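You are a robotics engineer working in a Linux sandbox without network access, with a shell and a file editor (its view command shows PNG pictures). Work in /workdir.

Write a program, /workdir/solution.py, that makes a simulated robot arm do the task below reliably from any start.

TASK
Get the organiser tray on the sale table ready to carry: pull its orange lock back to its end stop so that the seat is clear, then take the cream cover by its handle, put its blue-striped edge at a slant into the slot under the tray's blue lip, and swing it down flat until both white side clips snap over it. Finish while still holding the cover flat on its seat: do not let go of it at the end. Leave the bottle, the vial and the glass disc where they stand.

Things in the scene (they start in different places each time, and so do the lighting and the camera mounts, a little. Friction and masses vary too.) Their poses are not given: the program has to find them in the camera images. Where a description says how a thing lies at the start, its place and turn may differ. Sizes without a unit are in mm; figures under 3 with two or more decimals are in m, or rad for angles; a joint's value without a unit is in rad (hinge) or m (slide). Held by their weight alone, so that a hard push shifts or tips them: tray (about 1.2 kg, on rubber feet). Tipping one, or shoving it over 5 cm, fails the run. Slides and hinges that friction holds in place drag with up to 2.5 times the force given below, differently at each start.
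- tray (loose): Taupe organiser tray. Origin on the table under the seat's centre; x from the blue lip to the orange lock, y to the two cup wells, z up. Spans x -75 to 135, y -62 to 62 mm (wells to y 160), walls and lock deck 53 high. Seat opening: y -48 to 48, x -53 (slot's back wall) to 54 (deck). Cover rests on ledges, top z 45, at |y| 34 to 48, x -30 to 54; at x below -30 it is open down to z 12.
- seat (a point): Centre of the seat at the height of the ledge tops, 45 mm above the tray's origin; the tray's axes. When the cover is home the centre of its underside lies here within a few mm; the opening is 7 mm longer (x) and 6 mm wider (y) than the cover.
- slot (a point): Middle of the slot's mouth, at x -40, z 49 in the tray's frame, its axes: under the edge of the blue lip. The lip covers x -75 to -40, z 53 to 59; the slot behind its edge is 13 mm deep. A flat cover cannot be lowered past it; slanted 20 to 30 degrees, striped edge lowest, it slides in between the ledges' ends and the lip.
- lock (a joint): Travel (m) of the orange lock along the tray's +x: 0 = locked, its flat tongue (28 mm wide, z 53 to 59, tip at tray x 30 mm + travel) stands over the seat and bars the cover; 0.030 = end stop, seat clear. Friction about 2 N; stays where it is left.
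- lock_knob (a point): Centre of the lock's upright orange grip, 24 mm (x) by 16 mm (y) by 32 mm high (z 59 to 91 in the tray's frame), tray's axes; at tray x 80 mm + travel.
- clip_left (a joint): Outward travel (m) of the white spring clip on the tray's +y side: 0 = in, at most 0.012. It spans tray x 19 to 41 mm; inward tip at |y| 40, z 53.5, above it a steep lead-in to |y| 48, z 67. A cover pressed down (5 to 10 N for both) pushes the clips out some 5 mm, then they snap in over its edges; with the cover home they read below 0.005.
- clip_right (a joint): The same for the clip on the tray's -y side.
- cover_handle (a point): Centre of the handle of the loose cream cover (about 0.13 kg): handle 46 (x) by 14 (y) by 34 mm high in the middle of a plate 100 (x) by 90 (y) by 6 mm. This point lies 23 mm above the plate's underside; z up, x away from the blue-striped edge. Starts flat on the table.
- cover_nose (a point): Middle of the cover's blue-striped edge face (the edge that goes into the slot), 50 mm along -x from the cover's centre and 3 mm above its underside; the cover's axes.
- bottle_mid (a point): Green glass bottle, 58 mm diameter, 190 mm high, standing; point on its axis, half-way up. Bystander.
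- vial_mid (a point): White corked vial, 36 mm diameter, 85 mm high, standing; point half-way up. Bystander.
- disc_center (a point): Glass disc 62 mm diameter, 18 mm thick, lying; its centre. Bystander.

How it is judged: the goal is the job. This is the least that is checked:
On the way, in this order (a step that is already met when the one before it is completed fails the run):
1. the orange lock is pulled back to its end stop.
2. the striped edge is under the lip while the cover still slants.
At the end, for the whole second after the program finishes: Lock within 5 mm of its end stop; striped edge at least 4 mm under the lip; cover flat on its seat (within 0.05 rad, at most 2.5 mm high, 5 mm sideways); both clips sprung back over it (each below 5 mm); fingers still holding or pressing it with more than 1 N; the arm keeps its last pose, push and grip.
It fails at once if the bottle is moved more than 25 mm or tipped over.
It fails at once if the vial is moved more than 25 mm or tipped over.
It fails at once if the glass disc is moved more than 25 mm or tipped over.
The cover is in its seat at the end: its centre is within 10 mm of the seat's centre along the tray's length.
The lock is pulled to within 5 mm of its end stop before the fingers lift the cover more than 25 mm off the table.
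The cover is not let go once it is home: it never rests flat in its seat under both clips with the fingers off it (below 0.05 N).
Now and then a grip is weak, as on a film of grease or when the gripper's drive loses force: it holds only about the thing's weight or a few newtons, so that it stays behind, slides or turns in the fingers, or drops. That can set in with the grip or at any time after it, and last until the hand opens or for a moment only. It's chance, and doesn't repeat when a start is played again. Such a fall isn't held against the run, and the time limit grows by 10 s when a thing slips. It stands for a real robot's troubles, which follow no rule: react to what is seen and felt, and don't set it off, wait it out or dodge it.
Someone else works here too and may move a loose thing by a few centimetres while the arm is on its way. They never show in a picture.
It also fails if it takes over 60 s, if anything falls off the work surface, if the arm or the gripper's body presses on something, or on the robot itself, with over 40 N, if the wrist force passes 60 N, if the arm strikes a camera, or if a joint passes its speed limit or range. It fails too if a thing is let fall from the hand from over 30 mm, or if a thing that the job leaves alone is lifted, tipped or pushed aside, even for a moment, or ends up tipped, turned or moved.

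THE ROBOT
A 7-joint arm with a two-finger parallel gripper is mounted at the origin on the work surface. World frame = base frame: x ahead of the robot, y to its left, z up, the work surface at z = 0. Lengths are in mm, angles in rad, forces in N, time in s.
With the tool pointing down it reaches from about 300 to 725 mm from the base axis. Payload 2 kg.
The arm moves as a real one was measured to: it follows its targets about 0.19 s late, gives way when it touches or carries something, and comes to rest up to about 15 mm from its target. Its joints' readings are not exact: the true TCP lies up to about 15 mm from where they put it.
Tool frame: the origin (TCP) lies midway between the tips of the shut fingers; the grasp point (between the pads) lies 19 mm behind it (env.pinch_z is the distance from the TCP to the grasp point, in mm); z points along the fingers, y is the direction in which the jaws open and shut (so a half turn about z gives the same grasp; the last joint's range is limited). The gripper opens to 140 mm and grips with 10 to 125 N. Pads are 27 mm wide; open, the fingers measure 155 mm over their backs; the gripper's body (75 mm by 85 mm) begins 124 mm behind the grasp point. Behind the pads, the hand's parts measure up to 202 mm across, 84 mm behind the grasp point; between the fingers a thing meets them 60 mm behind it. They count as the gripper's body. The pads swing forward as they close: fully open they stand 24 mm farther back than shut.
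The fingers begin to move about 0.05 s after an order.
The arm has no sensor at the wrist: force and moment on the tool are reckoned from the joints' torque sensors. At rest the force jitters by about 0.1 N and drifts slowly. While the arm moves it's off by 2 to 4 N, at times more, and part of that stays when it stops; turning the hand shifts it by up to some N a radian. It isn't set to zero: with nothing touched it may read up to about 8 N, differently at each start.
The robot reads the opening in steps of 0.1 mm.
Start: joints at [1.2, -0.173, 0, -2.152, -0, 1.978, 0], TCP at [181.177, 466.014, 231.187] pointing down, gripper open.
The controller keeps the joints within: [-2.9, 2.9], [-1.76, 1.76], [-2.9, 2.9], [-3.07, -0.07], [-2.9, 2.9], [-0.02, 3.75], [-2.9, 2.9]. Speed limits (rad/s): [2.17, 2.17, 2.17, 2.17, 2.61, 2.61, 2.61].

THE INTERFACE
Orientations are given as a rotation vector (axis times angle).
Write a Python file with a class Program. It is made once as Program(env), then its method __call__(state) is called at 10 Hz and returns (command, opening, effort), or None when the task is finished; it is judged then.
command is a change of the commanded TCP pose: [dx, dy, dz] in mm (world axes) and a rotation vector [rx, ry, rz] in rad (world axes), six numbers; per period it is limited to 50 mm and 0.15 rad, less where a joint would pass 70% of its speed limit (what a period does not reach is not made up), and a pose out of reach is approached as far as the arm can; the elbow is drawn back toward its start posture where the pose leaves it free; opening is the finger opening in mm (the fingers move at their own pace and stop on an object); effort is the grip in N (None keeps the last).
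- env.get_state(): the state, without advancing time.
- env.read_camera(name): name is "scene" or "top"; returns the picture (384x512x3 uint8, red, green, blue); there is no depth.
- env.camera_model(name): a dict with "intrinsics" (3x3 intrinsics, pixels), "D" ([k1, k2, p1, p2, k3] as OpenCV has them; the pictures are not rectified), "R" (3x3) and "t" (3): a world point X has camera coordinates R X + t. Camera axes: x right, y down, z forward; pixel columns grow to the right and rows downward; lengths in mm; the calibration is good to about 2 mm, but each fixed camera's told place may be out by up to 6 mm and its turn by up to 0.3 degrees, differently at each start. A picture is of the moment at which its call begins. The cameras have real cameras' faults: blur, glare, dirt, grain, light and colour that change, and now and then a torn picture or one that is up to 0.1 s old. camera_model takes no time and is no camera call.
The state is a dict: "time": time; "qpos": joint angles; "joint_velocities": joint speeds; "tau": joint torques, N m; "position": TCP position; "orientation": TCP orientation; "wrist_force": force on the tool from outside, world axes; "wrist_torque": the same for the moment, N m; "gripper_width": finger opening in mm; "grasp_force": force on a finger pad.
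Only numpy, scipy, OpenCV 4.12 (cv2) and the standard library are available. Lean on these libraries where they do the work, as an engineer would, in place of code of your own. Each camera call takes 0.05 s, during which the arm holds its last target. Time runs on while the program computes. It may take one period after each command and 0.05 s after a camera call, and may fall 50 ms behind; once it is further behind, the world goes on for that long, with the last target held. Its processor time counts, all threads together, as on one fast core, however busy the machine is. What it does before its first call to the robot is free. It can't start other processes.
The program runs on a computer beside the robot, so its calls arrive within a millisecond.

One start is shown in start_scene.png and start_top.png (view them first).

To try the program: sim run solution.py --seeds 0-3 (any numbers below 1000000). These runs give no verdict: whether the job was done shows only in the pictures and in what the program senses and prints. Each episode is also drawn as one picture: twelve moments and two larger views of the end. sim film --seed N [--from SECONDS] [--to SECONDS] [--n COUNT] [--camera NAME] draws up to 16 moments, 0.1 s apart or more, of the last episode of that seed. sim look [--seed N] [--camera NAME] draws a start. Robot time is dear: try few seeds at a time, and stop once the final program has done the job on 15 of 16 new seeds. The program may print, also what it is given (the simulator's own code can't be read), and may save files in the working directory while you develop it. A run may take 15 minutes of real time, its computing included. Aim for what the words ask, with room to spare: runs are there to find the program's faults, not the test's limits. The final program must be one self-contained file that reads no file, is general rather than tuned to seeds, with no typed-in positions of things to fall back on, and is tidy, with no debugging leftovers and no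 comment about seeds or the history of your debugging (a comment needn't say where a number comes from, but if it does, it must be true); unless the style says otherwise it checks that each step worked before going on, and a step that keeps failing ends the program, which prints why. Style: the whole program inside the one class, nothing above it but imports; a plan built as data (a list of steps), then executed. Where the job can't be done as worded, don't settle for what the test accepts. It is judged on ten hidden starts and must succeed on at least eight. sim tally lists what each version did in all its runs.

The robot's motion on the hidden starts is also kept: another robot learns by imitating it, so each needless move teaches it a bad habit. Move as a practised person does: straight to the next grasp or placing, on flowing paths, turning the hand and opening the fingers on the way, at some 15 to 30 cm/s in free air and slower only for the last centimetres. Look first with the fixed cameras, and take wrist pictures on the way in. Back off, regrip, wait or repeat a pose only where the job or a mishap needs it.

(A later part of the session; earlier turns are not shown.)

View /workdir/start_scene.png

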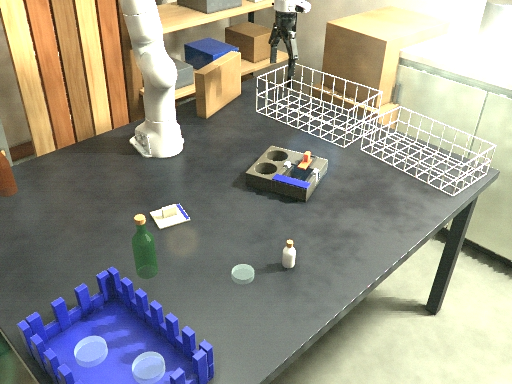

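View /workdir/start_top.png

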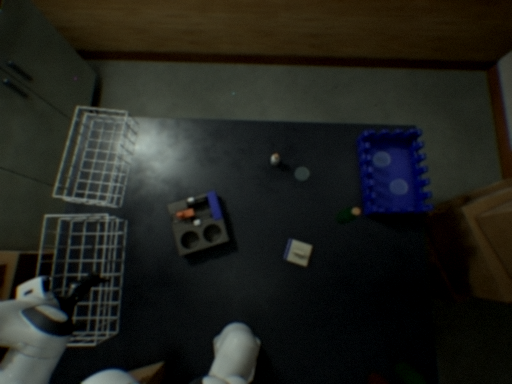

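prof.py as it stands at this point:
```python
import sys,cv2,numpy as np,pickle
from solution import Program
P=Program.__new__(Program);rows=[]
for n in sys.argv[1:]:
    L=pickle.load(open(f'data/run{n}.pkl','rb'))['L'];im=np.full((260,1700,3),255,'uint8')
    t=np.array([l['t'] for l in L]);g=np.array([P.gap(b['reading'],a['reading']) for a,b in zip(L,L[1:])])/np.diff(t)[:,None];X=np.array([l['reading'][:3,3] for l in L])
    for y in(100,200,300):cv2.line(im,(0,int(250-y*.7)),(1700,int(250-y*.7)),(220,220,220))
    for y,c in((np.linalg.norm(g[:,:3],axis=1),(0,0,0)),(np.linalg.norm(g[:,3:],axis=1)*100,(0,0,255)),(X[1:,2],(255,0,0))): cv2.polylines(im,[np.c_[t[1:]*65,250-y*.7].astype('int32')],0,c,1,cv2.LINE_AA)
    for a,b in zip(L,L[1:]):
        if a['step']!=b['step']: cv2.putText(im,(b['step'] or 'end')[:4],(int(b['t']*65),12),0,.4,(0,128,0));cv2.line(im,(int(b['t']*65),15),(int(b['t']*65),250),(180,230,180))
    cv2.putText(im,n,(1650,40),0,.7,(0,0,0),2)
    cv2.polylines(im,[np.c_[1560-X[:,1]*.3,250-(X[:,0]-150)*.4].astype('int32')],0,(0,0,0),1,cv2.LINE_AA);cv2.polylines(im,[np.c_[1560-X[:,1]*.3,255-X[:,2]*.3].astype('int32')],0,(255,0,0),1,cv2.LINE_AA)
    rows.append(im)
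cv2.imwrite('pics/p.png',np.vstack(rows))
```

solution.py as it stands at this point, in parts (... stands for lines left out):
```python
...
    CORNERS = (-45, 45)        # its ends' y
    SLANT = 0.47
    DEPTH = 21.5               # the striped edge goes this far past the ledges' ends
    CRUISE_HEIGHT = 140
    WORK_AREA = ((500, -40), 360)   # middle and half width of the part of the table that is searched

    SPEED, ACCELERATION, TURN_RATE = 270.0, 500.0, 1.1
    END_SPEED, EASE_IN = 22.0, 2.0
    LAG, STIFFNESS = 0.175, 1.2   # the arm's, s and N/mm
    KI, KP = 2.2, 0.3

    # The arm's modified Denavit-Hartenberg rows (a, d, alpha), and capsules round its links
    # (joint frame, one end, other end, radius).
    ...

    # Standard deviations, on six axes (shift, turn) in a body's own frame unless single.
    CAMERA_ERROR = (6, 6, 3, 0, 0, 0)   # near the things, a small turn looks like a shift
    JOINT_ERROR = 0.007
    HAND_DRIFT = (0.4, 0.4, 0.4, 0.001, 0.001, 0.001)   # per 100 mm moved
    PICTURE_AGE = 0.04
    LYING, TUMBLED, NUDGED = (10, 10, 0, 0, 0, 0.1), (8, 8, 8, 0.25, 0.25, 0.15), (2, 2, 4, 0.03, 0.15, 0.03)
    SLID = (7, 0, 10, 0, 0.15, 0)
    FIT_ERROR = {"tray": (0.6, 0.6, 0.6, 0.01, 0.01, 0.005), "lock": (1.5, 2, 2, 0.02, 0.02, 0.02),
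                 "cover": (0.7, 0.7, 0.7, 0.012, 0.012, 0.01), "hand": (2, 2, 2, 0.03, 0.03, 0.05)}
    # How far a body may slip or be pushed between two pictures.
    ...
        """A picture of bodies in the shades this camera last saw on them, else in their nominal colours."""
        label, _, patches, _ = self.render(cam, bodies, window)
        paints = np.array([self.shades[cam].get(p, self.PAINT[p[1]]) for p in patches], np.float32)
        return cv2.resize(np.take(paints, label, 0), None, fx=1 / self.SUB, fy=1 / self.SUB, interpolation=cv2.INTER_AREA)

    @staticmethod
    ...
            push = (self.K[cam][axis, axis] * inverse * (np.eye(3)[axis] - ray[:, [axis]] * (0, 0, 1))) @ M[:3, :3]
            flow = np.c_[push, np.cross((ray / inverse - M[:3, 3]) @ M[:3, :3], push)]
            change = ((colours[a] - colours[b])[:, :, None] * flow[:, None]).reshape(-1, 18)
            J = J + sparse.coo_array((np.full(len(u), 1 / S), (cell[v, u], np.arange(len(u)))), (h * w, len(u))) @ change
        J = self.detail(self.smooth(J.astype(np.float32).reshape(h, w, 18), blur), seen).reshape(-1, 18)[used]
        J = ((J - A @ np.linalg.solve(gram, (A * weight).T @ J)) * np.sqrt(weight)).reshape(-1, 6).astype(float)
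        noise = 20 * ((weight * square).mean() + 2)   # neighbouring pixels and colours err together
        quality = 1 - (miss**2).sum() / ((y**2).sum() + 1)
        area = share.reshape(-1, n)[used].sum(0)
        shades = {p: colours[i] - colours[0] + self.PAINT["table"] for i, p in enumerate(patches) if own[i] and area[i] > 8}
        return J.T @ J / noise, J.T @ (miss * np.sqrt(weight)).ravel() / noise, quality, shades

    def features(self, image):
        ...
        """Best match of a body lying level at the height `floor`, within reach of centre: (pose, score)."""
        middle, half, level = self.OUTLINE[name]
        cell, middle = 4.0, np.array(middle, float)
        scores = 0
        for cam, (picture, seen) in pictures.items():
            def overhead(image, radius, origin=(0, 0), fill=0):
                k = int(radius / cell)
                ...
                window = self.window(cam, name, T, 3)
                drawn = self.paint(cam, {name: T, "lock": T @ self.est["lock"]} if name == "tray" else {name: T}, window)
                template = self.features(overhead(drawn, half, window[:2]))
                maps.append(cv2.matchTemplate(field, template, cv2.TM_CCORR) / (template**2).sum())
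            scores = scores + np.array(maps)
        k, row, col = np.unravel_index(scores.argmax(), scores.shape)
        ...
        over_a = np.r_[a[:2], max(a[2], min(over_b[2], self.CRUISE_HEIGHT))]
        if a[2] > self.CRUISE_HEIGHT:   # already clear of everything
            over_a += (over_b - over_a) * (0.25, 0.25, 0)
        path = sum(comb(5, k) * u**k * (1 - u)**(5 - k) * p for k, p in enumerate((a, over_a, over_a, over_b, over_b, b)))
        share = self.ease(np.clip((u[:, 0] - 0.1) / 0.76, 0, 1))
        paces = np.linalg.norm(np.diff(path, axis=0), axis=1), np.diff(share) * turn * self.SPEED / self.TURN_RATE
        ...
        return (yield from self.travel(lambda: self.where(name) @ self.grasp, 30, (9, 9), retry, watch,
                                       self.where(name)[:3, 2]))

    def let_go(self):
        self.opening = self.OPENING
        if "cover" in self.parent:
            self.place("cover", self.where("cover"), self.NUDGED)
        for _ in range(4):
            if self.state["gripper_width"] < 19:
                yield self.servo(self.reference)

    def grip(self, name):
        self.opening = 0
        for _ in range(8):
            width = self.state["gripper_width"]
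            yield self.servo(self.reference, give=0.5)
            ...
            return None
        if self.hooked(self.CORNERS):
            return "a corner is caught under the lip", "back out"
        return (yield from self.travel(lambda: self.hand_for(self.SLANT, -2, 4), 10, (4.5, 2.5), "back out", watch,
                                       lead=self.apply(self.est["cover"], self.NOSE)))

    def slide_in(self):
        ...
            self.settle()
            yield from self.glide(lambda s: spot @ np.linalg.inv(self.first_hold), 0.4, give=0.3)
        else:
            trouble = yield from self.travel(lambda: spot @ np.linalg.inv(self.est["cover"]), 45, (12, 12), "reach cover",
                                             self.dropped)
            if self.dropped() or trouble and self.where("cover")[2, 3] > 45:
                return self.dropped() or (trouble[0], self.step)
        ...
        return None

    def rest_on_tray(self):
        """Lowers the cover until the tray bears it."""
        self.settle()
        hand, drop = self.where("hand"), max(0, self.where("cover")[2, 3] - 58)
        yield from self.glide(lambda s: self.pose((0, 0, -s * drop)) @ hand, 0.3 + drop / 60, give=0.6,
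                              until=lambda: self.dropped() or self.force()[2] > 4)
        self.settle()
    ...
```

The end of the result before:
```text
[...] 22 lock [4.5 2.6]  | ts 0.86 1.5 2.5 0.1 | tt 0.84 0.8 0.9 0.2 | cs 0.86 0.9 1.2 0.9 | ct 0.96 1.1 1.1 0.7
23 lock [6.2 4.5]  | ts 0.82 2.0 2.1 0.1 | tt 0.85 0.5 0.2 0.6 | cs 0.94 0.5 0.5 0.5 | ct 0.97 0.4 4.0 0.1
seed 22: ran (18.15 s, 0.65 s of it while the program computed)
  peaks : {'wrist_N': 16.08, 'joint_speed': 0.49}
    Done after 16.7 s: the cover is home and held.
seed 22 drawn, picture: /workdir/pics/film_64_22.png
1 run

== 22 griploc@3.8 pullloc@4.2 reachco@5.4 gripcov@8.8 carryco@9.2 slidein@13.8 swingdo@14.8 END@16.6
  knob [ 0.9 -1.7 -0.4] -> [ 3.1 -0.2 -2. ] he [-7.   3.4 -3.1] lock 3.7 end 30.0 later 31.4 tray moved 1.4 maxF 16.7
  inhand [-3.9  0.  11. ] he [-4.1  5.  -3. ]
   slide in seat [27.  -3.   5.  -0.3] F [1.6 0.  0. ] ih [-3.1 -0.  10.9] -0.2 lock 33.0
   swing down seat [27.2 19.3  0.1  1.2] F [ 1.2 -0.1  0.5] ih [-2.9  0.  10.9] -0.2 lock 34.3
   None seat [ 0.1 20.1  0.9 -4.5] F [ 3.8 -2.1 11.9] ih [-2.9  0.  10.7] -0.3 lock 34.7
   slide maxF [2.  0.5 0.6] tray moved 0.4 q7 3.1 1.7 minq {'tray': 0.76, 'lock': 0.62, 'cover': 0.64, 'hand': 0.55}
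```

```bash
cd /workdir && python3 - <<'E'
s=open('solution.py').read()
def rep(a,b,n=1):
    global s
    assert s.count(a)==n,(a,s.count(a)); s=s.replace(a,b)
rep('''        return (yield from self.travel(lambda: self.hand_for(self.SLANT, -2, 4), 10, (4.5, 2.5), "back out", watch,
''','''        retry = "rest cover" if self.failures[self.step] else "back out"
        return (yield from self.travel(lambda: self.hand_for(self.SLANT, -3.5, 4.5), 10, (6, 2.5), retry, watch,
''')
rep('''        """Lowers the cover until the tray bears it."""
''','''        """Lowers the cover until the tray bears it."""
        if not self.over_seat():
            return "the cover is not over the seat", "set cover down"
''')
open('solution.py','w').write(s)
E
awk 'length>120{print FILENAME": "FNR": "length}' solution.py; python3 -m pyflakes solution.py 2>&1 | head; python3 prof.py 22 23 7
```

View /workdir/pics/p.png

```text
solution.py: 267: 122
solution.py: 321: 121
solution.py: 327: 124
solution.py: 345: 133
solution.py: 346: 137
solution.py: 347: 123
solution.py: 354: 121
solution.py: 705: 122
solution.py: 1033: 122
```

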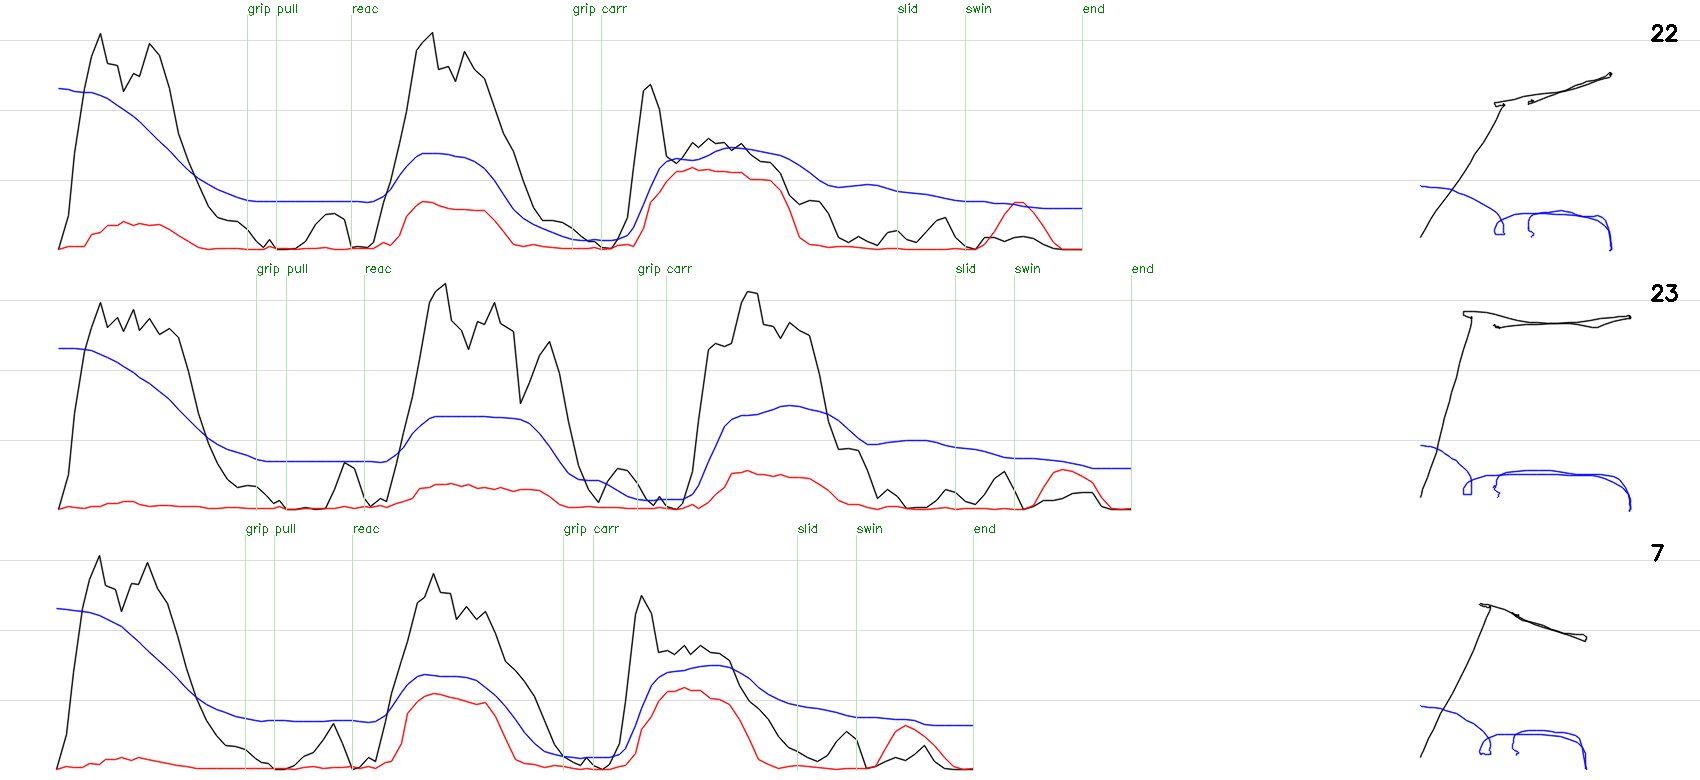

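```bash
cd /workdir && python3 - <<'E'
s=open('solution.py').read()
def rep(a,b,n=1):
    global s
    assert s.count(a)==n,(a,s.count(a)); s=s.replace(a,b)
rep('''        return cv2.resize(np.take(paints, label, 0), None, fx=1 / self.SUB, fy=1 / self.SUB, interpolation=cv2.INTER_AREA)''',
'''        scale = 1 / self.SUB
        return cv2.resize(np.take(paints, label, 0), None, fx=scale, fy=scale, interpolation=cv2.INTER_AREA)''')
rep('''            J = J + sparse.coo_array((np.full(len(u), 1 / S), (cell[v, u], np.arange(len(u)))), (h * w, len(u))) @ change''',
'''            gather = sparse.coo_array((np.full(len(u), 1 / S), (cell[v, u], np.arange(len(u)))), (h * w, len(u)))
            J = J + gather @ change''')
rep('''self.PAINT["table"] for i, p in enumerate(patches) if own[i] and area[i] > 8}''','''self.PAINT["table"]
                  for i, p in enumerate(patches) if own[i] and area[i] > 8}''')
i=s.index('        scores = 0\n        for cam, (picture, seen) in pictures'); j=s.index('                maps.append(')
s=s[:i]+'''
        def overhead(cam, image, radius, origin=(0, 0)):
            """The image as seen from straight above, for points at the height of the body's top."""
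            k = int(radius / cell)
            x0, y0 = np.subtract(centre, k * cell)
            grid = np.array([[cell, 0, x0], [0, cell, y0], [0, 0, floor + level], [0, 0, 1]])
            crop = np.array([[1, 0, -origin[0]], [0, 1, -origin[1]], [0, 0, 1]])
            H = crop @ self.K[cam] @ np.linalg.inv(self.est[cam])[:3] @ grid
            return cv2.warpPerspective(image, H, (2 * k + 1, 2 * k + 1), flags=cv2.INTER_LINEAR | cv2.WARP_INVERSE_MAP,
                                       borderMode=cv2.BORDER_REPLICATE)

        scores = 0
        for cam, (picture, seen) in pictures.items():
            field = self.features(overhead(cam, picture, reach + half)) * overhead(cam, seen, reach + half)[..., None]
            maps = []
            for yaw in yaws:
                T = self.pose((*centre, floor), (0, 0, yaw)) @ self.pose(-middle)
                window = self.window(cam, name, T, 3)
                bodies = {name: T, "lock": T @ self.est["lock"]} if name == "tray" else {name: T}
                template = self.features(overhead(cam, self.paint(cam, bodies, window), half, window[:2]))
'''+s[j:]
rep('''        path = sum(comb(5, k) * u**k * (1 - u)**(5 - k) * p for k, p in enumerate((a, over_a, over_a, over_b, over_b, b)))''',
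'''        controls = (a, over_a, over_a, over_b, over_b, b)
        path = sum(comb(5, k) * u**k * (1 - u)**(5 - k) * p for k, p in enumerate(controls))''')
rep('''            trouble = yield from self.travel(lambda: spot @ np.linalg.inv(self.est["cover"]), 45, (12, 12), "reach cover",
                                             self.dropped)''','''            trouble = yield from self.travel(lambda: spot @ np.linalg.inv(self.est["cover"]), 45, (12, 12),
                                             "reach cover", self.dropped)''')
rep('''    LYING, TUMBLED, NUDGED = (10, 10, 0, 0, 0, 0.1), (8, 8, 8, 0.25, 0.25, 0.15), (2, 2, 4, 0.03, 0.15, 0.03)
    SLID = (7, 0, 10, 0, 0.15, 0)
''','''    LYING = (10, 10, 0, 0, 0, 0.1)          # a thing just found on the table
    TUMBLED = (8, 8, 8, 0.25, 0.25, 0.15)   # a guess at the fallen cover
    NUDGED = (2, 2, 4, 0.03, 0.15, 0.03)    # the cover left to rest
    SLID = (7, 0, 10, 0, 0.15, 0)           # a guess at the cover after a slip in the hand
''')
rep('''    PICTURE_AGE = 0.04
''','''    PICTURE_AGE = 0.04                  # s
''')
rep('''    JOINT_ERROR = 0.007
    HAND_DRIFT = (0.4, 0.4, 0.4, 0.001, 0.001, 0.001)   # per 100 mm moved
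''','''    JOINT_ERROR = 0.007
    HAND_DRIFT = (0.4, 0.4, 0.4, 0.001, 0.001, 0.001)   # per 100 mm moved
''')
rep("CRUISE_HEIGHT = 140\n","CRUISE_HEIGHT = 140        # of the TCP; the held cover then clears the knob\n")
rep("SPEED, ACCELERATION, TURN_RATE = 270.0, 500.0, 1.1\n    END_SPEED, EASE_IN = 22.0, 2.0\n    LAG, STIFFNESS = 0.175, 1.2   # the arm's, s and N/mm\n    KI, KP = 2.2, 0.3\n",
"SPEED, ACCELERATION, TURN_RATE = 270.0, 500.0, 1.1\n    END_SPEED, EASE_IN = 22.0, 2.0   # speed on arrival, and how much more for each mm still to go\n    LAG, STIFFNESS = 0.175, 1.2      # the arm's, s and N/mm\n    KI, KP = 2.2, 0.3                # gains on the following error\n")
rep("WORK_AREA = ((500, -40), 360)   # middle and half width of the part of the table that is searched","WORK_AREA = ((500, -40), 360)   # middle and half width of the part of the table that is searched")
rep('''    def grip(self, name):
''','''    def grip(self, name):
        """Closes the fingers, and checks by their opening that the thing is between them."""
''')
rep('''    def let_go(self):
''','''    def let_go(self):
        """Opens the fingers, and waits until they are off what they held."""
''')
open('solution.py','w').write(s)
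E
sed -n 1,175p solution.py; sed -n '/def find_fallen/,/def seen_slant/p' solution.py; awk 'length>120{print FILENAME": "FNR": "length}' solution.py; wc -l solution.py
```

```bash
cd /workdir && sed -n '/def travel/,$p' solution.py; cat ends.py
```

```text
import cv2
import numpy as np
from scipy import sparse
from scipy.spatial.transform import Rotation
from scipy.special import comb


class Program:
    """Pulls the tray's lock back, then hooks the cover under the lip and swings it down.

    Box models of the tray, lock, cover and finger pads are matched to the fixed cameras' pictures
    all along. One Kalman filter holds their poses with the errors of the cameras and the joints,
    so that the hand is steered relative to the things. Lengths are in mm, angles in rad.
    """

    # The plan, as (step, method, arguments). A method returns nothing when its check has passed,
    # else (what went wrong, the step or remedy to go on with, or None to give up).
    PLAN = [("find tray", "find", ("tray",)),
            ("find cover", "find", ("cover",)),
            ("reach lock", "reach", ("lock",)),
            ("grip lock", "grip", ("lock",)),
            ("pull lock", "pull_lock", ()),
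            ("reach cover", "reach", ("cover",)),
            ("grip cover", "grip", ("cover",)),
            ("carry cover", "carry_cover", ()),
            ("slide in", "slide_in", ()),
            ("swing down", "swing_down", ())]
    # Remedies for mishaps, as (remedy, method, arguments, the step that follows).
    REMEDIES = [("set cover down", "set_down", (), "reach cover"),
                ("rest cover", "rest_on_tray", (), "look for cover"),
                ("look for cover", "look_for_cover", (), "reach cover"),
                ("back out", "back_out", (), "carry cover"),
                ("grip afresh", "grip_afresh", (), "slide in")]
    TRIES = 4

    # Grips, as (TCP in the thing's frame, thickness between the pads, force).
    GRIPS = {"lock": ((80, 0, 68), 16, 70), "cover": ((0, 0, 12), 14, 80)}
    OPENING = 54
    LOCK_TRAVEL = 30
    LEDGE_END = (-30, 0, 45)   # the cover slides over this edge and pivots on it
    NOSE = (-50, 0, 3)         # the striped edge, in the cover's frame
    CORNERS = (-45, 45)        # its ends' y
    SLANT = 0.47
    DEPTH = 21.5               # the striped edge goes this far past the ledges' ends
    CRUISE_HEIGHT = 140        # of the TCP; the held cover then clears the knob
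    WORK_AREA = ((500, -40), 360)   # middle and half width of the part of the table that is searched

    SPEED, ACCELERATION, TURN_RATE = 270.0, 500.0, 1.1
    END_SPEED, EASE_IN = 22.0, 2.0   # speed on arrival, and how much more for each mm still to go
    LAG, STIFFNESS = 0.175, 1.2      # the arm's, s and N/mm
    KI, KP = 2.2, 0.3                # gains on the following error

    # The arm's modified Denavit-Hartenberg rows (a, d, alpha), and capsules round its links
    # (joint frame, one end, other end, radius).
    LINKS = [(0, 333, 0), (0, 0, -np.pi / 2), (0, 316, np.pi / 2), (82.5, 0, np.pi / 2),
             (-82.5, 384, -np.pi / 2), (0, 0, np.pi / 2), (88, 0, np.pi / 2)]
    ARM_BULK = [(6, (0, 0, -45), (0, 0, 170), 54), (6, (0, 0, 80), (48, 48, 80), 48),
                (5, (0, 0, 0), (88, 0, 0), 58), (5, (0, 0, -5), (0, 0, -85), 64),
                (4, (0, 85, 0), (0, 60, -170), 58), (4, (0, 25, -170), (0, 0, -280), 76),
                (3, (0, 0, -50), (0, 0, 50), 80), (2, (0, 0, -316), (82, 0, 0), 85)]
    PAD = 9   # thickness of a finger

    # Boxes as (paint, x0, x1, y0, y1, z0, z1) in each body's own frame; the lock's is the tray's at travel 0.
    BOXES = {
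        "tray": [("taupe", -75, -53, -48, 48, 2, 53), ("taupe", 54, 135, -48, 48, 2, 53),
                 ("taupe", -75, 135, -62, -48, 2, 53), ("taupe", -75, 135, 48, 160, 2, 53),
                 ("hollow", -52.8, 53.8, -47.8, 47.8, 2, 12), ("hollow", 53.7, 53.9, -48, 48, 12, 53),
                 ("hollow", -53, 54, 47.7, 47.9, 12, 53),
                 ("ledge", -30, 54, -48, -34, 12, 45), ("ledge", -30, 54, 34, 48, 12, 45),
                 ("rail", 54, 135, 16, 23, 53, 58), ("rail", 54, 135, -23, -16, 53, 58),
                 ("rail", 126, 135, -16, 16, 53, 58), ("blue", -75, -40, -62, 62, 53, 59),
                 ("white", 19, 41, 41, 60, 53.5, 64), ("white", 19, 41, -60, -41, 53.5, 64),
                 ("white", 19, 41, -63, -60, 26, 61)],
        "lock": [("orange", 30, 95, -14, 14, 53, 59), ("orange", 68, 92, -8, 8, 59, 91)],
        "cover": [("cream", -50, 50, -45, 45, 0, 6), ("stripe", -48.5, -39, -45, 45, 6, 6.3),
                  ("handle", -23, 23, -7, 7, 6, 40)]}
    WELLS = ((-17.5, 110.5, 38), (78.5, 110.5, 38))   # x, y, radius
    OUTLINE = {"tray": ((30, 49, 0), 160, 53), "cover": ((0, 0, 0), 76, 6)}   # middle, radius, top's height
    PAINT = {"table": (75, 75, 80), "taupe": (115, 108, 95), "rail": (110, 103, 90), "ledge": (80, 76, 68),
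             "hollow": (45, 43, 40), "well": (45, 43, 40), "blue": (65, 70, 200), "white": (235, 235, 235),
             "orange": (235, 130, 70), "cream": (225, 220, 195), "handle": (215, 210, 185),
             "stripe": (85, 85, 190), "black": (25, 25, 25)}

    CAMERAS = ("scene", "top")
    BLUR = {"scene": 0.25, "top": 1.0}   # pixels
    GAMMA = {"scene": 1.2, "top": 1.6}
    SUB = 4                              # rendered samples along a pixel's side
    GOOD_FIT = {"tray": 0.5, "lock": 0.5, "cover": 0.55, "hand": 0.45}
    SURE_FIT = 0.7                                                   # needed to believe in a slip
    ALL_ROUND = np.radians(np.arange(0, 360, 12))                    # headings tried in a search
    TILTS = ((0, 0), (0.35, 0), (-0.35, 0), (0, 0.35), (0, -0.35))   # tried on a fallen cover

    # Standard deviations, on six axes (shift, turn) in a body's own frame unless single.
    CAMERA_ERROR = (6, 6, 3, 0, 0, 0)   # near the things, a small turn looks like a shift
    JOINT_ERROR = 0.007
    HAND_DRIFT = (0.4, 0.4, 0.4, 0.001, 0.001, 0.001)   # per 100 mm moved
    PICTURE_AGE = 0.04                  # s
    LYING = (10, 10, 0, 0, 0, 0.1)          # a thing just found on the table
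    TUMBLED = (8, 8, 8, 0.25, 0.25, 0.15)   # a guess at the fallen cover
    NUDGED = (2, 2, 4, 0.03, 0.15, 0.03)    # the cover left to rest
    SLID = (7, 0, 10, 0, 0.15, 0)           # a guess at the cover after a slip in the hand
    FIT_ERROR = {"tray": (0.6, 0.6, 0.6, 0.01, 0.01, 0.005), "lock": (1.5, 2, 2, 0.02, 0.02, 0.02),
                 "cover": (0.7, 0.7, 0.7, 0.012, 0.012, 0.01), "hand": (2, 2, 2, 0.03, 0.03, 0.05)}
    # How far a body may slip or be pushed between two pictures.
    SLACK = {"tray": (4, 4, 0, 0, 0, 0.03), "lock": (4, 0, 0, 0, 0, 0), "cover": (4, 4, 0, 0, 0, 0.06),
             "held": (4, 0, 6, 0, 0.12, 0), "hand": (0, 0, 0, 0, 0, 0)}

    def __init__(self, env):
        cv2.setNumThreads(1)
        self.build_models()
        self.tone = {cam: 255 * np.linspace(0, 1, 256, dtype=np.float32)**g for cam, g in self.GAMMA.items()}
        self.env = env
        self.K, self.est = {}, {name: np.eye(4) for name in ("tray", "lock", "cover", "hand")}
        for cam in self.CAMERAS:
            model = env.camera_model(cam)
            self.K[cam] = np.array(model["intrinsics"])
            self.est[cam] = np.linalg.inv(np.vstack([np.c_[model["R"], model["t"]], (0, 0, 0, 1)]))
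        self.parent = {"lock": "tray"}
        self.offsets = np.zeros(7)
        self.block = {name: slice(6 * i, 6 * i + 6) for i, name in enumerate(self.est)}
        self.block["joints"] = slice(36, 43)
        self.cov = np.zeros((43, 43))
        self.loosen("joints", [self.JOINT_ERROR] * 7)
        self.loosen("hand", (1, 1, 1, 0.003, 0.003, 0.003))
        self.loosen("lock", (4, 0, 0, 0, 0, 0))
        for cam in self.CAMERAS:
            self.loosen(cam, self.CAMERA_ERROR)
        self.misses = dict.fromkeys(self.est, 0)
        self.shades = {cam: {} for cam in self.CAMERAS}
        self.looks, self.looked, self.lost = 0, False, False
        self.step = self.grasp = self.first_hold = self.clear_spot = None
        self.firm_time = self.shot_time = 0.0
        self.opening, self.effort = self.OPENING, 40
        self.script, self.failures = None, {}

    def __call__(self, state):
        if self.script is None:
            self.reading = self.reference = self.commanded = self.pose(state["position"], state["orientation"])
            self.lookout = self.reading[:3, 3]
            self.history = [(state["time"], self.reference)]
            self.bias = self.free_bias = self.error = np.zeros(6)
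            self.tare = np.array(state["wrist_force"])
            self.script = self.execute()
        self.sense(state)
        self.looked = False
        return next(self.script, None)

    def execute(self):
        """Runs the plan."""
        following = [step[0] for step in self.PLAN[1:]] + [None]
        steps = {name: (method, arguments, then) for (name, method, arguments), then in zip(self.PLAN, following)}
        steps.update({name: rest for name, *rest in self.REMEDIES})
        self.failures = dict.fromkeys(steps, 0)
        self.step = self.PLAN[0][0]
        while self.step:
            method, arguments, then = steps[self.step]
            trouble = yield from getattr(self, method)(*arguments)
            if trouble:
                why, then = trouble
                self.failures[self.step] += 1
                print(f"{self.state['time']:.1f} s, {self.step}: {why}")
                if then is None or self.failures[self.step] >= self.TRIES:
                    print(f"Stopped: '{self.step}' cannot be completed.")
                    return
            self.step = then
        print(f"Done after {self.state['time']:.1f} s: the cover is home and held.")

    # ---------------------------------------------------------------- geometry

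    @staticmethod
    def pose(xyz=(0, 0, 0), turn=(0, 0, 0)):
        """4x4 pose from a position and a rotation vector."""
        T = np.eye(4)
        T[:3, :3] = cv2.Rodrigues(np.array(turn, float))[0]
        T[:3, 3] = xyz
    def find_fallen(self, views):
        """Fits the cover to both pictures from several heights and tilts. Returns the best pose and its score."""
        others = {name: self.where(name) for name in ("tray", "lock")}
        damping = np.diag(np.array(self.TUMBLED, float)**-2)
        solids = np.reshape([box[1:] for box in self.BOXES["tray"]], (-1, 3, 2))
        plate = [(x, y, 0) for x in range(-50, 51, 10) for y in range(-45, 46, 10)]

        def refine(T, rounds):
            for _ in range(rounds):
                fits = [self.compare(cam, *views[cam], "cover", {**others, "cover": T}) for cam in views]
                step = np.linalg.solve(sum(f[0] for f in fits) + damping, sum(f[1] for f in fits))
                T = T @ self.pose(step[:3], step[3:])
            return T, likeness(T) * np.prod([f[2] or 0 for f in fits])

        def likeness(T):
            """How much better the pictures are matched with the cover than without it; less if it cuts the tray."""
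            points = self.apply(np.linalg.inv(others["tray"]) @ T, plate)[:, None]
            sunk = np.minimum(points - solids[..., 0], solids[..., 1] - points).min(2).max()
            gain = -100 * max(0, sunk - 3)
            for cam, (picture, seen) in views.items():
                u0, v0, u1, v1 = window = self.window(cam, "cover", T, 8)
                real = self.features(picture[v0:v1, u0:u1])
                bare, full = (self.features(self.paint(cam, bodies, window))
                              for bodies in (others, {**others, "cover": T}))
                gain += (((real - bare)**2 - (real - full)**2) * seen[v0:v1, u0:u1, None]).sum()
            return gain

        T, _ = self.search("cover", {"top": views["top"]}, self.where("cover")[:2, 3], 200, self.ALL_ROUND, 25)
        starts = [others["tray"] @ self.slanted(0.3, 10, 0)]
        for floor in (0, 30, 50, 62):
            level, _ = self.search("cover", views, T[:2, 3], 32, self.quarter_turns(T), floor)
            starts += [level @ self.pose(turn=(*tilt, 0)) for tilt in self.TILTS]
        T, _ = max((refine(T, 4) for T in sorted(starts, key=likeness)[-5:]), key=lambda match: match[1])
        square = self.pose((5, 0, 0))   # the middle of the plate's cream part
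        turned = [T @ square @ self.pose(turn=(0, 0, k * np.pi / 2)) @ np.linalg.inv(square) for k in range(4)]
        return max((refine(T, 6) for T in turned), key=lambda match: match[1])

    def look(self, cam=None):
        """Takes one picture, at most one for each command, and follows everything that shows in it."""
        if self.looked or self.lost:
            return
        self.looked = True
        self.looks += 1
        cam = cam or ("top" if self.looks % 3 == 0 else "scene")
        view = self.shoot(cam)
        self.loosen("tray", (0.15, 0.15, 0, 0, 0, 0.001))
        self.loosen("lock", (0.2, 0, 0, 0, 0, 0))
        carried = "cover" in self.parent and not self.hooked()
        if carried and self.weak_grip():
            self.loosen("cover", self.SLACK["held"])
        on_knob = self.knob_distance() < 25 and self.state["gripper_width"] < 40
        for name in ("tray", "lock", "cover", "hand"):
            if name == "lock" and on_knob or name == "hand" and cam == "top":
                continue
            found = self.observe(cam, view, name)
            if found is False and name in self.OUTLINE and name not in self.parent and self.where(name)[2, 3] < 10:
                found = self.refind(name, {cam: view}, 72, 24)
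            elif found is False and name == "cover" and carried and cam == "scene":
                found = self.refind_in_hand(view)
            if found is not None:
                self.misses[name] = 0 if found else self.misses[name] + 1

    def seen_slant(self):
1083 solution.py
```

```text
    def travel(self, aim, entry, tolerance, retry, watch=lambda: None, up=(0, 0, 1), lead=(0, 0, 0)):
        """Arcs over to the pose aim(), which may change on the way.

        The last `entry` mm are only begun when the point `lead` of the hand's frame is, and looks like
        staying, within `tolerance` (along, across the jaws) of its line. Returns the trouble that
        watch() reports, or its own with `retry` as the step to go on with.
        """
        start, goal = self.reference, self.as_read(aim())
        turn = self.turn_to(goal)
        index, speed, turned, left, began = 0.0, 0.0, 0.0, np.inf, self.state["time"]
        aside = np.zeros(2)
        while self.state["time"] < began + 10:
            if left < 160 or self.state["time"] > self.shot_time + 0.22:
                self.look()
            if trouble := watch():
                return trouble
            if self.state["time"] < began + 0.7:   # the last step's push is dying away
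                calm = np.array(self.state["wrist_force"])
            elif np.linalg.norm(self.state["wrist_force"] - calm) > 15:
                self.settle()
                return "bumped into something", retry
            dt, latest = self.period(), self.as_read(aim())
            miss, shift = self.apply(latest, lead) - self.apply(self.reading, lead), self.gap(latest, goal)
            above, across = -miss @ up, latest[:3, 1]
            before, aside = aside, np.array([np.cross(across, up), across]) @ miss / tolerance
            low = turned > 0.5 and left < 60 and above < entry + 8
            if low and above < entry and np.linalg.norm(shift[:3]) > 10:
                return "the goal has moved", retry
            if not low:
                self.tare = np.array(self.state["wrist_force"])
            elif self.force()[2] > 6:
                return None if above < 5 else ("met something on the way down", retry)
            if left < 0.01 and above < 4:
                return None
            goal = self.moved(goal, shift / max(1, np.linalg.norm(shift[:3]) / (100 * dt)))
            rest = self.gap(goal, self.pose(turn=(0, 0, turn)) @ start)[3:]
            way, path, share, limit = self.arc(start, goal, np.hypot(turn, np.linalg.norm(rest)), up, entry)
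            done = np.interp(index, np.arange(len(way)), way)
            speed = min(speed + self.ACCELERATION * dt, np.interp(done + speed * dt / 2, way, limit))
            waiting = left > entry - 4 and np.abs([aside, 2 * aside - before]).max() > 1
            done = min(done + speed * dt, max(done, way[-1] - entry * waiting))
            index, left = np.interp(done, way, np.arange(len(way))), way[-1] - done
            turned = np.interp(done, way, share)
            reference = self.pose(turn=turned * rest) @ self.pose(turn=(0, 0, turned * turn)) @ start
            reference[:3, 3] = [np.interp(done, way, axis) for axis in path.T]
            yield self.servo(reference)
        return "the arm did not get there", retry

    @staticmethod
    def ease(s):
        return s * (0.3 + 0.7 * s * (3 - 2 * s))

    def glide(self, aim, seconds, give=0.0, push=lambda s: (0, 0, 0), until=lambda: False):
        """Follows aim(s) as s eases from 0 to 1, blending in from the present reference.

        Stops early once until() holds, and returns whether it did.
        """
        offset, progress = self.gap(self.reference, self.as_read(aim(0))), 0.0
        while progress < 1:
            self.look()
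            if until():
                return True
            progress = min(1, progress + self.period() / seconds)
            s = self.ease(progress)
            yield self.servo(self.moved(self.as_read(aim(s)), (1 - s) * offset), give, push(s))
        return until()

    # ------------------------------------------------------------------- steps

    def relative(self, name, other):
        return np.linalg.inv(self.where(other)) @ self.where(name)

    def knob_distance(self):
        return np.linalg.norm(self.relative("hand", "lock")[:3, 3] - self.GRIPS["lock"][0])

    def weak_grip(self):
        return self.state["grasp_force"] < 0.3 * self.effort

    def slanted(self, slant, depth, lift):
        """The cover's pose in the tray's frame: its edge `depth` past the ledges' ends, `lift` clear of them."""
        return self.pose(self.LEDGE_END, (0, -slant, 0)) @ self.pose((50 - depth, 0, lift))

    def seating(self):
        """The cover's slant, depth, lift (see slanted) and sideways offset as now estimated."""
        T = self.relative("cover", "tray")
        x, y, z = self.apply(np.linalg.inv(T), self.LEDGE_END)
        return np.arcsin(T[2, 0]), x + 50, -z, -y

    def hand_for(self, slant, depth, lift, hold=None):
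        """The hand's pose that puts the cover, held at `hold`, at a slanted pose."""
        hold = self.est["cover"] if hold is None else hold
        return self.where("tray") @ self.slanted(slant, depth, lift) @ np.linalg.inv(hold)

    def hooked(self, places=(0,)):
        """Whether the striped edge is in the seat and under the lip, at any of these places along it."""
        edge = np.add(self.NOSE, np.outer(places, (0, 1, 0)))
        x, y, z = self.apply(self.relative("cover", "tray"), edge).T
        return any((-65 < x) & (x < -40) & (abs(y - places) < 14) & (22 < z) & (z < 54))

    def over_seat(self):
        return np.linalg.norm(self.relative("cover", "tray")[:2, 3]) < 45

    def clear_of_tray(self, T, margin=40):
        x, y, _ = self.apply(np.linalg.inv(self.where("tray")), T[:3, 3])
        return not (-75 - margin < x < 135 + margin and -62 - margin < y < 160 + margin)

    def find(self, name):
        """Searches the whole work area for the tray or the cover."""
        views = {cam: self.shoot(cam) for cam in self.CAMERAS}
        for cam in ("top", "scene"):
            T, score = self.search(name, {cam: views[cam]}, *self.WORK_AREA, self.ALL_ROUND)
            if name == "cover":
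                T, _ = self.search(name, views, T[:2, 3], 24, self.quarter_turns(T))
            if score > 0.45 and self.adopt(name, T, self.LYING, views):
                return None
        yield self.servo(self.reference)
        return f"the {name} is not to be seen", self.step

    def quarter_turns(self, T):
        """Headings that the nearly square cover is easily mistaken between."""
        return self.heading(T) + np.radians([a + b for a in range(0, 360, 90) for b in (-4, 4)])

    def reach(self, name):
        """Brings the open fingers down on both sides of the lock's knob or the cover's handle."""
        def turning(grasp):
            goal = self.where(name) @ grasp
            turn = self.turn_to(goal)
            cost = abs(turn) + 10 * max(0, abs(self.joint_seven(goal[:3, 3], turn)) - 2.5)
            seat = self.where("tray")
            onward = (self.heading(seat) - self.heading(self.where(name)) + np.pi) % (2 * np.pi) - np.pi
            return cost + min(abs(t) + 100 * max(0, abs(self.joint_seven(seat[:3, 3], turn + t)) - 2.4)
                              for t in onward + 2 * np.pi * np.arange(-1, 2))

        def watch():
            if name == "cover" and self.knob_distance() > 70 and self.est["lock"][0, 3] < self.LOCK_TRAVEL - 4:
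                return "the lock is not at its end stop", "reach lock"
            if name == "cover" and self.misses["cover"] >= 6:
                return "the cover is out of sight", "look for cover"

        point, _, self.effort = self.GRIPS[name]
        self.grasp = min((self.pose(point, (np.pi, 0, 0)), self.pose(point, (0, np.pi, 0))), key=turning)
        yield from self.let_go()
        miss = self.gap(self.where(name) @ self.grasp, self.where("hand"))
        if np.linalg.norm(miss[:3]) < 9 and np.linalg.norm(miss[3:]) < 0.15:   # already round it
            yield from self.glide(lambda s: self.where(name) @ self.grasp, 0.3)
            return None
        retry = "look for cover" if self.where(name)[2, 3] > 10 else self.step   # on the tray it is hard to make out
        return (yield from self.travel(lambda: self.where(name) @ self.grasp, 30, (9, 9), retry, watch,
                                       self.where(name)[:3, 2]))

    def let_go(self):
        """Opens the fingers, and waits until they are off what they held."""
        self.opening = self.OPENING
        if "cover" in self.parent:
            self.place("cover", self.where("cover"), self.NUDGED)
        for _ in range(4):
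            if self.state["gripper_width"] < 19:
                yield self.servo(self.reference)

    def grip(self, name):
        """Closes the fingers, and checks by their opening that the thing is between them."""
        self.opening = 0
        for _ in range(8):
            width = self.state["gripper_width"]
            yield self.servo(self.reference, give=0.5)
            if width < self.OPENING - 5 and width - self.state["gripper_width"] < 4:
                break
        if abs(self.state["gripper_width"] - self.GRIPS[name][1] + 1) > 4.5:
            return f"the fingers closed to {self.state['gripper_width']:.0f} mm", f"reach {name}"
        # The pads have centred the thing between them.
        inside, free = np.linalg.inv(self.grasp), np.inf
        if name == "lock":
            self.loosen("tray", (0.3, 0.5, 0, 0, 0, 0.003))
            self.constrain("hand", "lock", self.grasp, (free, 1, free, free, free, free))
            return None
        self.loosen("cover", (0.5, 4, 0, 0, 0, 0.04))
        self.constrain("cover", "hand", inside, (free, 0.3, free, free, free, 0.004))
        self.look("scene")
        if self.where("cover")[2, 3] < 1:
            self.clear_spot = self.where("cover")
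        self.attach_cover()
        self.loosen("cover", (0.3, 0.3, 0.3, 0.02, 0.005, 0))
        self.constrain("cover", "hand", inside, (free, 0.3, free, 0.004, free, free))
        self.first_hold, self.firm_time, self.misses["cover"] = self.est["cover"], self.state["time"], 0
        return None

    def pull_lock(self):
        """Draws the knob to its end stop, bearing down on it so that the tray does not slide along."""
        def arrived():
            nonlocal came
            step = self.gap(self.reading, start)[:3] @ along - came
            came += step
            self.est["lock"] = self.pose((min(self.est["lock"][0, 3] + step, self.LOCK_TRAVEL), 0, 0))
            self.loosen("tray", (0.7, 0.4, 0, 0, 0, 0.004))
            return came > needed + 2.5 or came > needed - 4 and (step < 0.5 or -self.force() @ along > 8)

        def aim(s):
            return self.pose(s * (needed + 4) * along) @ hand

        def push(s):
            return 2 * along - (0, 0, 20 * min(1, 0.6 + 3 * s))

        hand, start, along = self.where("hand"), self.reading, self.where("tray")[:3, 0]
        needed, came = self.LOCK_TRAVEL - np.clip(self.est["lock"][0, 3], 0, self.LOCK_TRAVEL - 4), 0.0
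        if not (yield from self.glide(aim, 0.9, 0.2, push, arrived)):
            yield from self.glide(lambda s: aim(1), 0.6, 0.2, lambda s: push(1), arrived)
        self.settle()
        yield self.servo(self.reference)
        self.loosen("lock", (8, 0, 0, 0, 0, 0))   # the knob may have slipped; the next pictures will tell
        if came < needed - 8 or self.state["gripper_width"] < 7:
            return "the knob has stuck or slipped out", "reach lock"

    def settle(self):
        """Stops pushing: the hand's present pose becomes the reference."""
        self.bias, self.reference, self.error = self.free_bias, self.reading, np.zeros(6)
        self.history = [(t, self.reading) for t, _ in self.history]

    def dropped(self):
        if self.state["gripper_width"] < 7:
            return "the cover has slipped out", "look for cover"

    def slid(self):
        """Whether the cover has slid or turned far between the pads."""
        slip = self.log(np.linalg.inv(self.first_hold) @ self.est["cover"])
        return np.linalg.norm(slip[:3]) > 12 or np.linalg.norm(slip[3:]) > 0.3 or self.misses["cover"] > 5

    def slipping(self):
        """Whether the grip has lost its force, or the cover has slid."""
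        weak = self.weak_grip() and (self.state["time"] > self.firm_time + 0.35 or self.where("cover")[2, 3] < 15)
        return weak or self.slid()

    def carry_cover(self):
        """Brings the cover, slanted, to the mouth of the slot."""
        def watch():
            if self.over_seat():   # the seat is the nearest place to put it down
                return self.dropped() or self.slid() and ("the cover has slid in the grip", "rest cover")
            return self.dropped() or self.slipping() and ("the grip is giving way", "set cover down")

        if self.hooked():   # it has been picked up in the slot
            return None
        if self.hooked(self.CORNERS):
            return "a corner is caught under the lip", "back out"
        retry = "rest cover" if self.failures[self.step] else "back out"
        return (yield from self.travel(lambda: self.hand_for(self.SLANT, -3.5, 4.5), 10, (6, 2.5), retry, watch,
                                       lead=self.apply(self.est["cover"], self.NOSE)))

    def slide_in(self):
        """Moves the cover along its slant until the striped edge is deep under the lip."""
        def aim(s):
            return self.hand_for(self.SLANT, first + s * (self.DEPTH + 1 - first), 3 - 1.5 * s, hold)

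        def stopped():
            return self.dropped() or np.linalg.norm(self.force()) > 8

        first, hold = self.seating()[1], self.est["cover"]
        if not (yield from self.glide(aim, 0.7, give=0.6, until=stopped)):
            yield from self.glide(lambda s: aim(1), 0.9, give=0.6,
                                  until=lambda: stopped() or self.seating()[1] > self.DEPTH - 2.5)
        slant, depth, _, _ = self.seating()
        if not (self.hooked() and depth > self.DEPTH - 4.5 and slant > 0.2):
            if self.failures[self.step] or self.slipping() and not self.hooked():   # its pose in the hand is in doubt
                remedy = "rest cover"
            else:
                remedy = "grip afresh" if self.slipping() else "back out"
            return self.dropped() or (f"the edge is only {depth:.0f} mm past the ledges", remedy)

    def swing_down(self):
        """Pivots the cover on the ledges' ends and presses it past the clips."""
        def aim(s):
            return self.hand_for((1 - s) * first, self.DEPTH, 1 - 2 * s, hold)

        def press(force):
            return self.where("tray")[:3, :3] @ (-2, 0, -force)

        first, hold = self.seating()[0], self.est["cover"]
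        yield from self.glide(aim, 1.1, give=0.6, push=lambda s: press(10 * s**3), until=self.dropped)
        yield from self.glide(lambda s: aim(1), 0.45, give=0.6, push=lambda s: press(10 + 5 * s), until=self.dropped)
        if self.dropped() or self.seen_slant() == 0 and self.hooked():
            return self.dropped()
        yield from self.glide(lambda s: aim(1), 1.0, give=0.6, push=lambda s: press(15 + 12 * s), until=self.dropped)
        slant = self.seen_slant()
        if self.dropped() or slant == 0 and self.hooked():
            return self.dropped()
        self.est["cover"] = np.linalg.inv(self.where("hand")) @ self.where("tray") @ self.slanted(slant, self.DEPTH, 0)
        self.loosen("cover", (2, 0, 1, 0, 0.03, 0))
        return "the cover does not lie flat", "grip afresh" if self.slipping() else "back out"

    # ---------------------------------------------------------------- remedies

    def back_out(self):
        """Draws the striped edge out of the slot and off the tray's walls."""
        self.settle()
        slant, depth, lift, _ = self.seating()
        if self.hooked(self.CORNERS):
            def snagged():
                return self.force()[2] < -4 or np.linalg.norm(self.error[3:]) > 0.06

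            if (yield from self.glide(lambda s: self.hand_for(slant + s * (self.SLANT - slant), depth, 1), 1.5,
                                      give=0.6, until=snagged)):
                return "the cover is held down", "swing down" if self.hooked() else "rest cover"
            yield from self.glide(lambda s: self.hand_for(self.SLANT, depth - s * (depth + 4), 3), 0.8, give=0.6)
            yield from self.glide(lambda s: self.hand_for(self.SLANT, -4, 3), 0.6, give=0.6,
                                  until=lambda: self.seating()[1] < 1)
        self.loosen("hand", (2, 2, 2, 0, 0, 0))
        return self.dropped()

    def grip_afresh(self):
        """Lets the cover rest in the slot, and takes its handle again."""
        self.settle()
        yield from self.let_go()
        yield from self.glide(lambda s: self.where("cover") @ self.grasp, 1.2, give=0.3)
        return (yield from self.grip("cover"))

    def set_down(self):
        """Puts the cover back where it lay, so that it can be gripped anew."""
        quarters = np.round((self.heading(self.where("cover")) - self.heading(self.clear_spot)) / (np.pi / 2))
        spot = self.clear_spot @ self.pose(turn=(0, 0, quarters * np.pi / 2))
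        if self.where("cover")[2, 3] < 15 and np.linalg.norm(self.gap(self.where("cover"), spot)[:2]) < 15:
            self.settle()
            yield from self.glide(lambda s: spot @ np.linalg.inv(self.first_hold), 0.4, give=0.3)
        else:
            trouble = yield from self.travel(lambda: spot @ np.linalg.inv(self.est["cover"]), 45, (12, 12),
                                             "reach cover", self.dropped)
            if self.dropped() or trouble and self.where("cover")[2, 3] > 45:
                return self.dropped() or (trouble[0], self.step)
        self.place("cover", spot, self.LYING)
        self.misses["cover"] = 0
        return None

    def rest_on_tray(self):
        """Lowers the cover until the tray bears it."""
        if not self.over_seat():
            return "the cover is not over the seat", "set cover down"
        self.settle()
        hand, drop = self.where("hand"), max(0, self.where("cover")[2, 3] - 58)
        yield from self.glide(lambda s: self.pose((0, 0, -s * drop)) @ hand, 0.3 + drop / 60, give=0.6,
                              until=lambda: self.dropped() or self.force()[2] > 4)
        self.settle()

    def look_for_cover(self):
        """Finds the loose cover: on the table below the hand, or else anywhere near, with the arm out of the way."""
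        T = self.where("cover")
        self.place("cover", self.pose((*T[:2, 3], 0), (0, 0, self.heading(T))), self.LYING)
        self.opening = self.OPENING
        for _ in range(4):
            yield self.servo(self.reference)
        if self.clear_of_tray(T, 70) and self.refind("cover", {"scene": self.shoot("scene")}, 140, 40):
            return None
        self.lost = True
        heading = self.heading(self.reference) + self.joint_seven(self.lookout, 0) - self.state["qpos"][6]
        aside = self.pose(self.lookout, (0, 0, heading)) @ self.pose(turn=(np.pi, 0, 0))
        if trouble := (yield from self.travel(lambda: aside, 0, (30, 30), self.step)):
            return trouble
        self.lost = False
        views = {cam: self.shoot(cam) for cam in self.CAMERAS}
        T, score = self.find_fallen(views)
        if score < 400 or T[2, 2] < 0.75 or not self.adopt("cover", T, self.NUDGED, views):
            return "the cover is not to be seen with its handle up", None
        return None
import sys,glob,cv2,numpy as np,pickle,os
from solution import Program
ims=[]
for n in sys.argv[1:]:
    f=max(glob.glob(f'pics/film_*_{n}.png'),key=os.path.getmtime); im=cv2.imread(f)[675:,600:]
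    d=pickle.load(open(f'data/run{n}.pkl','rb'));P=Program.__new__(Program);P.K=d['K'];P.est=[p for p in d['pics'] if 'est' in p][-1]['est']
    u,v=P.pixels('scene',d['L'][-1]['w']['tray'],(15,0,50))*600/512
    o=cv2.warpAffine(im,np.array([[5,0,220.-5*u],[0,5,190-5*v]]),(440,340),flags=cv2.INTER_CUBIC); cv2.putText(o,n,(5,22),0,.8,(0,255,255),2); ims.append(o)
while len(ims)%4: ims.append(ims[0]*0)
cv2.imwrite('pics/z.png',np.vstack([np.hstack(ims[i:i+4]) for i in range(0,len(ims),4)]))
```

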